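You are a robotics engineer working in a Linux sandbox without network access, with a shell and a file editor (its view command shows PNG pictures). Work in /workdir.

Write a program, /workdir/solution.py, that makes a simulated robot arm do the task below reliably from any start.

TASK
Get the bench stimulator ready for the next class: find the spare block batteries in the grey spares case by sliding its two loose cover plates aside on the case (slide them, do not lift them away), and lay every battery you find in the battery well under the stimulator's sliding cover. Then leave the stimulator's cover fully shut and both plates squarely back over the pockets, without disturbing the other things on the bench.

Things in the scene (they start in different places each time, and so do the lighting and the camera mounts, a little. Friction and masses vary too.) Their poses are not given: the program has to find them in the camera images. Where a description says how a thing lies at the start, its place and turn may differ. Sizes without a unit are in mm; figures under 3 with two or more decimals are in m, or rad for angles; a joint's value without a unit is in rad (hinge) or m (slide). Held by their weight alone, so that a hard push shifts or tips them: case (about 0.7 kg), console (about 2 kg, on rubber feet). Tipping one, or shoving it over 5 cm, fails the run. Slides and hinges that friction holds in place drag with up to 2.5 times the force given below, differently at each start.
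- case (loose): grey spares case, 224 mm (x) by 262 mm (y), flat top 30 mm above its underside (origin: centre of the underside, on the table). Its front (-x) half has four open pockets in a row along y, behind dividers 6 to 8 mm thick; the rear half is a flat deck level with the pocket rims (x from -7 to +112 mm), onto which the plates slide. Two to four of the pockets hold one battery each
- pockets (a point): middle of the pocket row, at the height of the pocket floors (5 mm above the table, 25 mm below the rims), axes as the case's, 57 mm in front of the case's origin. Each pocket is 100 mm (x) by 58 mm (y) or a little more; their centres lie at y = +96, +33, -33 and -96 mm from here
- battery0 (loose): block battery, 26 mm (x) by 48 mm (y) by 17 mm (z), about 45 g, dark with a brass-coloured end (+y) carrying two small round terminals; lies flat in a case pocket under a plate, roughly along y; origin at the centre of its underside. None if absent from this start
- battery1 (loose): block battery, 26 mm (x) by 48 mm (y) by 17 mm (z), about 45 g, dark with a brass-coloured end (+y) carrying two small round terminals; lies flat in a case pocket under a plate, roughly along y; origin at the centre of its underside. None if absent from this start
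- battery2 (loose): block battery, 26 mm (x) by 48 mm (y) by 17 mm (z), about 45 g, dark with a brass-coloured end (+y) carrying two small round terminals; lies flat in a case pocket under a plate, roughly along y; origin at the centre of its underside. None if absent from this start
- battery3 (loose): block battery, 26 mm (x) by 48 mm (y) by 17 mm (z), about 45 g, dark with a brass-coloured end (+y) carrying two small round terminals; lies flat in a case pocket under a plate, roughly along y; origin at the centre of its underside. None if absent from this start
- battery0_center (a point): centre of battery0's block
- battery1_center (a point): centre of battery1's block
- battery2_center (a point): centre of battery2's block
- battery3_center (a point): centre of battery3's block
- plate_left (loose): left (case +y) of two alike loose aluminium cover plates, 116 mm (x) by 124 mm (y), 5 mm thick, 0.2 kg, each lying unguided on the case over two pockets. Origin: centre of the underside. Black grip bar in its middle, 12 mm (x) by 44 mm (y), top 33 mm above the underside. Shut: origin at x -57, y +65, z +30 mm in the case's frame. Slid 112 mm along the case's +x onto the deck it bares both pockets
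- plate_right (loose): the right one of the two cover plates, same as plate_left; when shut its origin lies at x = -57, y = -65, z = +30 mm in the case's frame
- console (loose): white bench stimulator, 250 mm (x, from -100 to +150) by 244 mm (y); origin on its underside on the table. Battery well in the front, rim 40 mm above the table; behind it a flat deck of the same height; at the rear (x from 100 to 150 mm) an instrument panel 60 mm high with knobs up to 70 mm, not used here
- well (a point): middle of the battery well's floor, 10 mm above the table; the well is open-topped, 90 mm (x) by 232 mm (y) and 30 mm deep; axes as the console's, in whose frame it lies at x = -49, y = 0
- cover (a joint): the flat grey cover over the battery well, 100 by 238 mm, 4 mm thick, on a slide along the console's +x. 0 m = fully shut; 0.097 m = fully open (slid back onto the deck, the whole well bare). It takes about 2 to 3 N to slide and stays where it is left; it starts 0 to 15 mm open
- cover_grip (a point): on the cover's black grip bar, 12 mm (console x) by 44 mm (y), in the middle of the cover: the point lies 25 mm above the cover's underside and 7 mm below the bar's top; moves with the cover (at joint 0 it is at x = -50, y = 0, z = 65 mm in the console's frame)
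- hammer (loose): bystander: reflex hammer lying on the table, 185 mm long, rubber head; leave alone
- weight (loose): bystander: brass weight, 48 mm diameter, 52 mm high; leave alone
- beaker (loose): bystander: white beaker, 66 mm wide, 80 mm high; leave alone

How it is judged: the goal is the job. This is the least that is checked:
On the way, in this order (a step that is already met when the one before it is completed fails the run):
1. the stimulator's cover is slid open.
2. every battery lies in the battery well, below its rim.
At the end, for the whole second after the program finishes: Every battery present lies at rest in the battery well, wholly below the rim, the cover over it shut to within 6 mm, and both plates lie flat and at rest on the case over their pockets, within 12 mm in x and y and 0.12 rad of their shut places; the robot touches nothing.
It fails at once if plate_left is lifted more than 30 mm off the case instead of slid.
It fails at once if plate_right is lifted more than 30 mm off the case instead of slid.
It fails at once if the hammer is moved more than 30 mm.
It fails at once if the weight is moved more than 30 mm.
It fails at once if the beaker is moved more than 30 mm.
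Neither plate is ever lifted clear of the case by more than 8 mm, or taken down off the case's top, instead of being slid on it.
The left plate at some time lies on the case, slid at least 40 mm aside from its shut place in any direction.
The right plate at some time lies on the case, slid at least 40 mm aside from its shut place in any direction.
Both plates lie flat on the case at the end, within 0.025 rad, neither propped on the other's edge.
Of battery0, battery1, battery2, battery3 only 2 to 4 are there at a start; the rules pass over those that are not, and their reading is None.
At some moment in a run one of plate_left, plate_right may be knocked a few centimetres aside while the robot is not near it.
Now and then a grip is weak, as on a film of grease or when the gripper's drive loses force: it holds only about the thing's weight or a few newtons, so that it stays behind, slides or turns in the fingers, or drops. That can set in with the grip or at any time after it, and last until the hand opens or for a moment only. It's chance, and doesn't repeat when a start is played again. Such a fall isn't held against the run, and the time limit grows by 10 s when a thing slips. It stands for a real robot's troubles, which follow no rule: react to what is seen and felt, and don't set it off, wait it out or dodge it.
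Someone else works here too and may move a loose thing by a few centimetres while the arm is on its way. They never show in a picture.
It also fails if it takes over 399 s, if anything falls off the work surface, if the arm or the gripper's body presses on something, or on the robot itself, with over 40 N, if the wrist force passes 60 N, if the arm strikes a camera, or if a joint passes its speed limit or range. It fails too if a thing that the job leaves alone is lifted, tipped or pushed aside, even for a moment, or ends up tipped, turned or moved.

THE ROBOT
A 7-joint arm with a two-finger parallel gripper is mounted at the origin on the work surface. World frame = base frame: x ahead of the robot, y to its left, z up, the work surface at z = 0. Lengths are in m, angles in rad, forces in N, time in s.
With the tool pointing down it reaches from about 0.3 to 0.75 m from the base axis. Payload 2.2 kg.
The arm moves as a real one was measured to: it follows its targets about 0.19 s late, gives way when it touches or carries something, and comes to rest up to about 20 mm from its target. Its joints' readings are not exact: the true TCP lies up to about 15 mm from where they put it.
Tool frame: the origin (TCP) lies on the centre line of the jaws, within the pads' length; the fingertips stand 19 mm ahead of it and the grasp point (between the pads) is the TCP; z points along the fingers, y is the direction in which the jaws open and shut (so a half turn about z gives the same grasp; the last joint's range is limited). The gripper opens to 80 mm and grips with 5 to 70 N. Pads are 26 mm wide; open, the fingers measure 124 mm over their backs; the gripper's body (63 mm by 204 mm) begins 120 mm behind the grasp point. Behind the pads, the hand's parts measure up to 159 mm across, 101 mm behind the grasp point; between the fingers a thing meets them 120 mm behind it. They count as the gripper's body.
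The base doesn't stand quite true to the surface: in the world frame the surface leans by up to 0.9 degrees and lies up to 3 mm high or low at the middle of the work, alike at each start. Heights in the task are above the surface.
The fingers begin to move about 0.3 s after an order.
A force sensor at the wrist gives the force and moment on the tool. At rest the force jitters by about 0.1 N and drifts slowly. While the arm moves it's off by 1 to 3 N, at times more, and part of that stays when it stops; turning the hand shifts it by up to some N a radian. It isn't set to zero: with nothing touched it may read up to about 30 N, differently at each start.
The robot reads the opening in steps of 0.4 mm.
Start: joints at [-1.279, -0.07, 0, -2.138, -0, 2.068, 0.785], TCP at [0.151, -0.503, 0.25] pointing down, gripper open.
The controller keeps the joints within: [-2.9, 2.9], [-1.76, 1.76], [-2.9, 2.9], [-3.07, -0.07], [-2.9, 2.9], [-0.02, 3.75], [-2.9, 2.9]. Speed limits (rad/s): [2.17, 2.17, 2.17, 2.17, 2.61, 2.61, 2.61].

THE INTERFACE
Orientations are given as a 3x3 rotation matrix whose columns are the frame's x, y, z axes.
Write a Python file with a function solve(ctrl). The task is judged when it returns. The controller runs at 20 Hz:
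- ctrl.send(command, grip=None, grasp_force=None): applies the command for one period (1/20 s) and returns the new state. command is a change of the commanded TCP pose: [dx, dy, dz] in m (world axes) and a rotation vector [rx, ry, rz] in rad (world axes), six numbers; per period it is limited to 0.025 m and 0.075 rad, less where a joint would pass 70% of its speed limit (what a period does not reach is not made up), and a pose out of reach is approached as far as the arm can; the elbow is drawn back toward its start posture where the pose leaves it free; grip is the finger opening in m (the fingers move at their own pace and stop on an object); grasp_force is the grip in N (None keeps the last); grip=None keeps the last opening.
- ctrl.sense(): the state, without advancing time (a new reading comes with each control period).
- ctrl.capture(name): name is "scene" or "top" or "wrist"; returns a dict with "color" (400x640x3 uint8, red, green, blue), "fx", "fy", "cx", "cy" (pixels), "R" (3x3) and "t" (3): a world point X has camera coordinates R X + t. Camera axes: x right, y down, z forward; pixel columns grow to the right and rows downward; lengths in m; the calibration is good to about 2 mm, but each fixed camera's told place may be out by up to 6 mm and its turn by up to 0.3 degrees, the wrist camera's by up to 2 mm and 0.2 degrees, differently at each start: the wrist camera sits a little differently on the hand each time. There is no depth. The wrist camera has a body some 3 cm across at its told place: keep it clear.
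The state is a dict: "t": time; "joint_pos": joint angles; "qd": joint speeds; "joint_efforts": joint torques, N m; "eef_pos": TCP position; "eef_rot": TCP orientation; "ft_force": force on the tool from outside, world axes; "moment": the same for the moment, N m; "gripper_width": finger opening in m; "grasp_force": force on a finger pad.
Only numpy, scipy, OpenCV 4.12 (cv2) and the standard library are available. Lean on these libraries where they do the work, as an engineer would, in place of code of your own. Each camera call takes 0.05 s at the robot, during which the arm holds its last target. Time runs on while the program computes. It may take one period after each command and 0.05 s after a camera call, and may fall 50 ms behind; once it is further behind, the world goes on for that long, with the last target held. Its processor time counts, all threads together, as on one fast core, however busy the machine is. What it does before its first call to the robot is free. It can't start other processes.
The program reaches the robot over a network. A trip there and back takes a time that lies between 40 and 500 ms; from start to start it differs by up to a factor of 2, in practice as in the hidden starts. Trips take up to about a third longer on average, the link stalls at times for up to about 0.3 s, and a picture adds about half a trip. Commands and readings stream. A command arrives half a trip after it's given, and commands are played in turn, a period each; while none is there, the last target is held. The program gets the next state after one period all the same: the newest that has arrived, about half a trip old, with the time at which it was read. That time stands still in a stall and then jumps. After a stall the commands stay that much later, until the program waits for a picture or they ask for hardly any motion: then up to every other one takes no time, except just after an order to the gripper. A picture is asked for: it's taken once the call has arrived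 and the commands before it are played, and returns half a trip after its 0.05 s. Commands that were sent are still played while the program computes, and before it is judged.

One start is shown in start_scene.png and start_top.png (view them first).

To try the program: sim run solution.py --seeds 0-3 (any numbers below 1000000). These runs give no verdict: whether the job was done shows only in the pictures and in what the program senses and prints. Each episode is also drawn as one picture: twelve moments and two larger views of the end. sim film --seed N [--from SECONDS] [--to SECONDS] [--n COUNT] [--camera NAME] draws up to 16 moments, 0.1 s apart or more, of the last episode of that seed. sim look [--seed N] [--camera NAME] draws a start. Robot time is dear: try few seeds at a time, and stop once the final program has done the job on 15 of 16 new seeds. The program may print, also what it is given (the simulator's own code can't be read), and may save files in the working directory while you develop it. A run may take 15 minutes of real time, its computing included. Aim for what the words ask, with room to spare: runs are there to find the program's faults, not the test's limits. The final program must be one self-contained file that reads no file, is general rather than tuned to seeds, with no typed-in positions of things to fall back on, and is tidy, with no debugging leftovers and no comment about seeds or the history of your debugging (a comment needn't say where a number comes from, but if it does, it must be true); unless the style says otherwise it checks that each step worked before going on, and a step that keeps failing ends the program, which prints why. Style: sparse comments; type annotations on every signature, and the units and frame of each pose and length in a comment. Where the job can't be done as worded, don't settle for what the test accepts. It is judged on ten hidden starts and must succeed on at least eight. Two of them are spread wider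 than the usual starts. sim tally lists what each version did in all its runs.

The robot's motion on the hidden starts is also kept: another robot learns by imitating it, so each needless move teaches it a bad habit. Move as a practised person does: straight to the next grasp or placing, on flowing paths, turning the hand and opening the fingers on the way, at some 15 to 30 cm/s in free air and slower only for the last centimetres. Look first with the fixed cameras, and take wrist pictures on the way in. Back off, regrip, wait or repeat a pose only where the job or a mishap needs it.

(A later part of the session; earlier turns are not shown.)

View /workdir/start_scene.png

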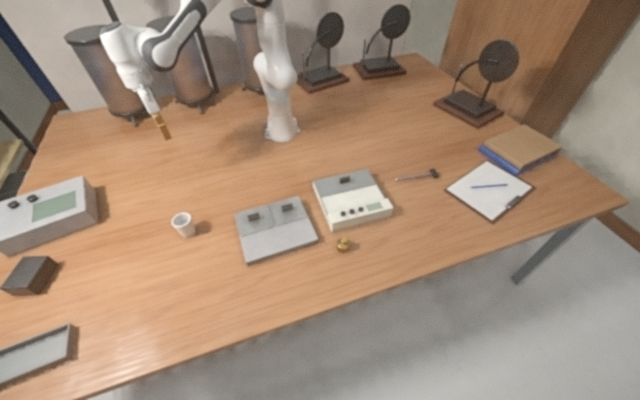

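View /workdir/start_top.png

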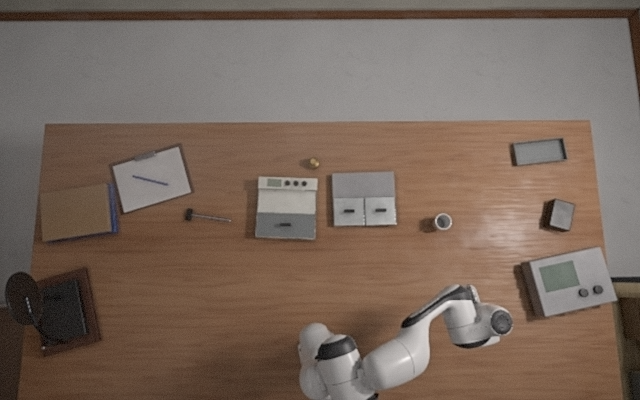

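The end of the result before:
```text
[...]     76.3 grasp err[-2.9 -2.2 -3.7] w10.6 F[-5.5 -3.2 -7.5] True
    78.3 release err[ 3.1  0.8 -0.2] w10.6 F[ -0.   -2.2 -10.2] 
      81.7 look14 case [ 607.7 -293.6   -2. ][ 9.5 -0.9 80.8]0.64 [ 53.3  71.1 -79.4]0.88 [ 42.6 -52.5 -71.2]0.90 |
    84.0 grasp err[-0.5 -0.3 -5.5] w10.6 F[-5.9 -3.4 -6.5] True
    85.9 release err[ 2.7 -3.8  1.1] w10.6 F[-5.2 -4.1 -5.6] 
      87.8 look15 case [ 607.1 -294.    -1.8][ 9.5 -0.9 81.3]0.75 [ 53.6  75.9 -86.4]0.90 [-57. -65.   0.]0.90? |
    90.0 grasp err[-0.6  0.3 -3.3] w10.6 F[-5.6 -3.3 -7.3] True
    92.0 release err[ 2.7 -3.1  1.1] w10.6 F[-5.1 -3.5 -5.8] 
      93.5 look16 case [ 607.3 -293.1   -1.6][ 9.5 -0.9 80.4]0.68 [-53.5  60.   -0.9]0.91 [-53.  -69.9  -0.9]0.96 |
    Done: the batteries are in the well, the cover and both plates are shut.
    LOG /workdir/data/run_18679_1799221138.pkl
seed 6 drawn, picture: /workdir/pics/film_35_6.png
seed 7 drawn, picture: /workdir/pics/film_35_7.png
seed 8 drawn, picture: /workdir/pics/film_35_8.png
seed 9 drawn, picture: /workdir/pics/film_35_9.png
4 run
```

```bash
cd /workdir; export OMP_NUM_THREADS=1; python3 dev/rp.py 7:2,5 8:1,3,4,6,12,17,20,26 9:3,7 | cut -c1-170
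```

View /workdir/pics/w.png

```text
7 2 0.27 case [ 642.9 -178.2   -0.3][  9.5   0.1 -72.2]0.66 [53. 65.  0.]0.00? [-56.7 -60.3   5.3]0.95 | [ -63.5   39.6 -191.9]0.96@5-22
7 5 0.10 case [ 644.5 -172.4   -0.2][  9.4   0.1 -64.6]0.65 [ 53.5  63.9 -14.3]0.00? [ 53. -65.   0.]0.00? | [ -59.4  -95.7 -186.6]0.00?@5-22 [ -53.1   96.8 -254.1]0.79@5
8 1 0.09 case [500.8 218.7   2.6][ 9.7 -0.6 82.4]0.78 [-57.  65.   0.]0.00? [-58.9 -63.2  -6.2]0.98 |
8 3 0.52 case [497.5 218.    2.6][ 9.7 -0.5 72.3]0.83 [54.9 75.1 49.3]1.00 [-14.4 -63.7  15.3]0.59 | [ -60.7  -96.7 -180.6]0.00?@5-22 [-54.2  95.9 177.9]1.00@5-22 [ -61.8
8 4 0.32 case [497.5 218.    2.6][ 9.7 -0.5 72.3]0.54? [54.9 75.1 49.3]0.78? [-14.4 -63.7  15.3]0.49? | [ -60.7  -96.7 -180.6]0.00?@5-22 [-54.2  95.9 177.9]0.00?@5-22 [ -
8 6 0.29 case [500.4 218.6   2.6][ 9.7 -0.5 82.7]0.74 [54.9 75.1 49.3]0.00? [-65.1 -45.9 -55.5]0.58 | [-54.2  95.9 177.9]0.00?@5-22 [ -61.3   34.2 -192.2]0.00?@5-22 [ -56
8 12 0.34 case [505.2 221.9   2.8][  9.6  -0.8 116. ]0.64 [ 55.7 -25.1 226.6]0.89? [-30.7   7.6 399.5]0.21? | [-57.9  96.3 137.4]0.88@5-22
8 17 0.40 case [505.2 221.9   2.8][  9.6  -0.8 116. ]0.92? [ 55.7 -25.1 226.6]1.00? [-30.7   7.6 399.5]0.36? | [ -67.   -95.6 -209.8]0.92@5-22 [-55.3  85.8  16.3]0.92@10-
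8 20 0.32 case [505.2 221.9   2.8][  9.6  -0.8 116. ]0.66? [ 55.7 -25.1 226.6]0.53? [-30.7   7.6 399.5]0.35? |
8 26 0.13 case [499.3 218.5   3.5][ 9.5 -0.4 79.8]0.65 [ 83.  -56.  233.3]0.96 [-11.   68.9 159.3]0.41? |
9 3 0.17 case [ 607.  -295.1   -2. ][ 9.5 -0.7 92.9]0.58 [ 55.5  67.  -13.8]0.96 [ 53. -65.   0.]0.00? | [-51.1  36.8 142.8]0.96@5-22 [-51.8  97.7 -93.8]0.96@5-22 [-49.2 
9 7 0.14 case [ 608.4 -294.8   -2. ][ 9.4 -0.8 90.9]0.68 [ 53.9  74.6 -93.9]0.84 [ 53. -65.   0.]0.00? | [-48.6 -31.3 164.2]0.92@5-22 [-66.1 -94.8 -27.8]0.92@5-22
```

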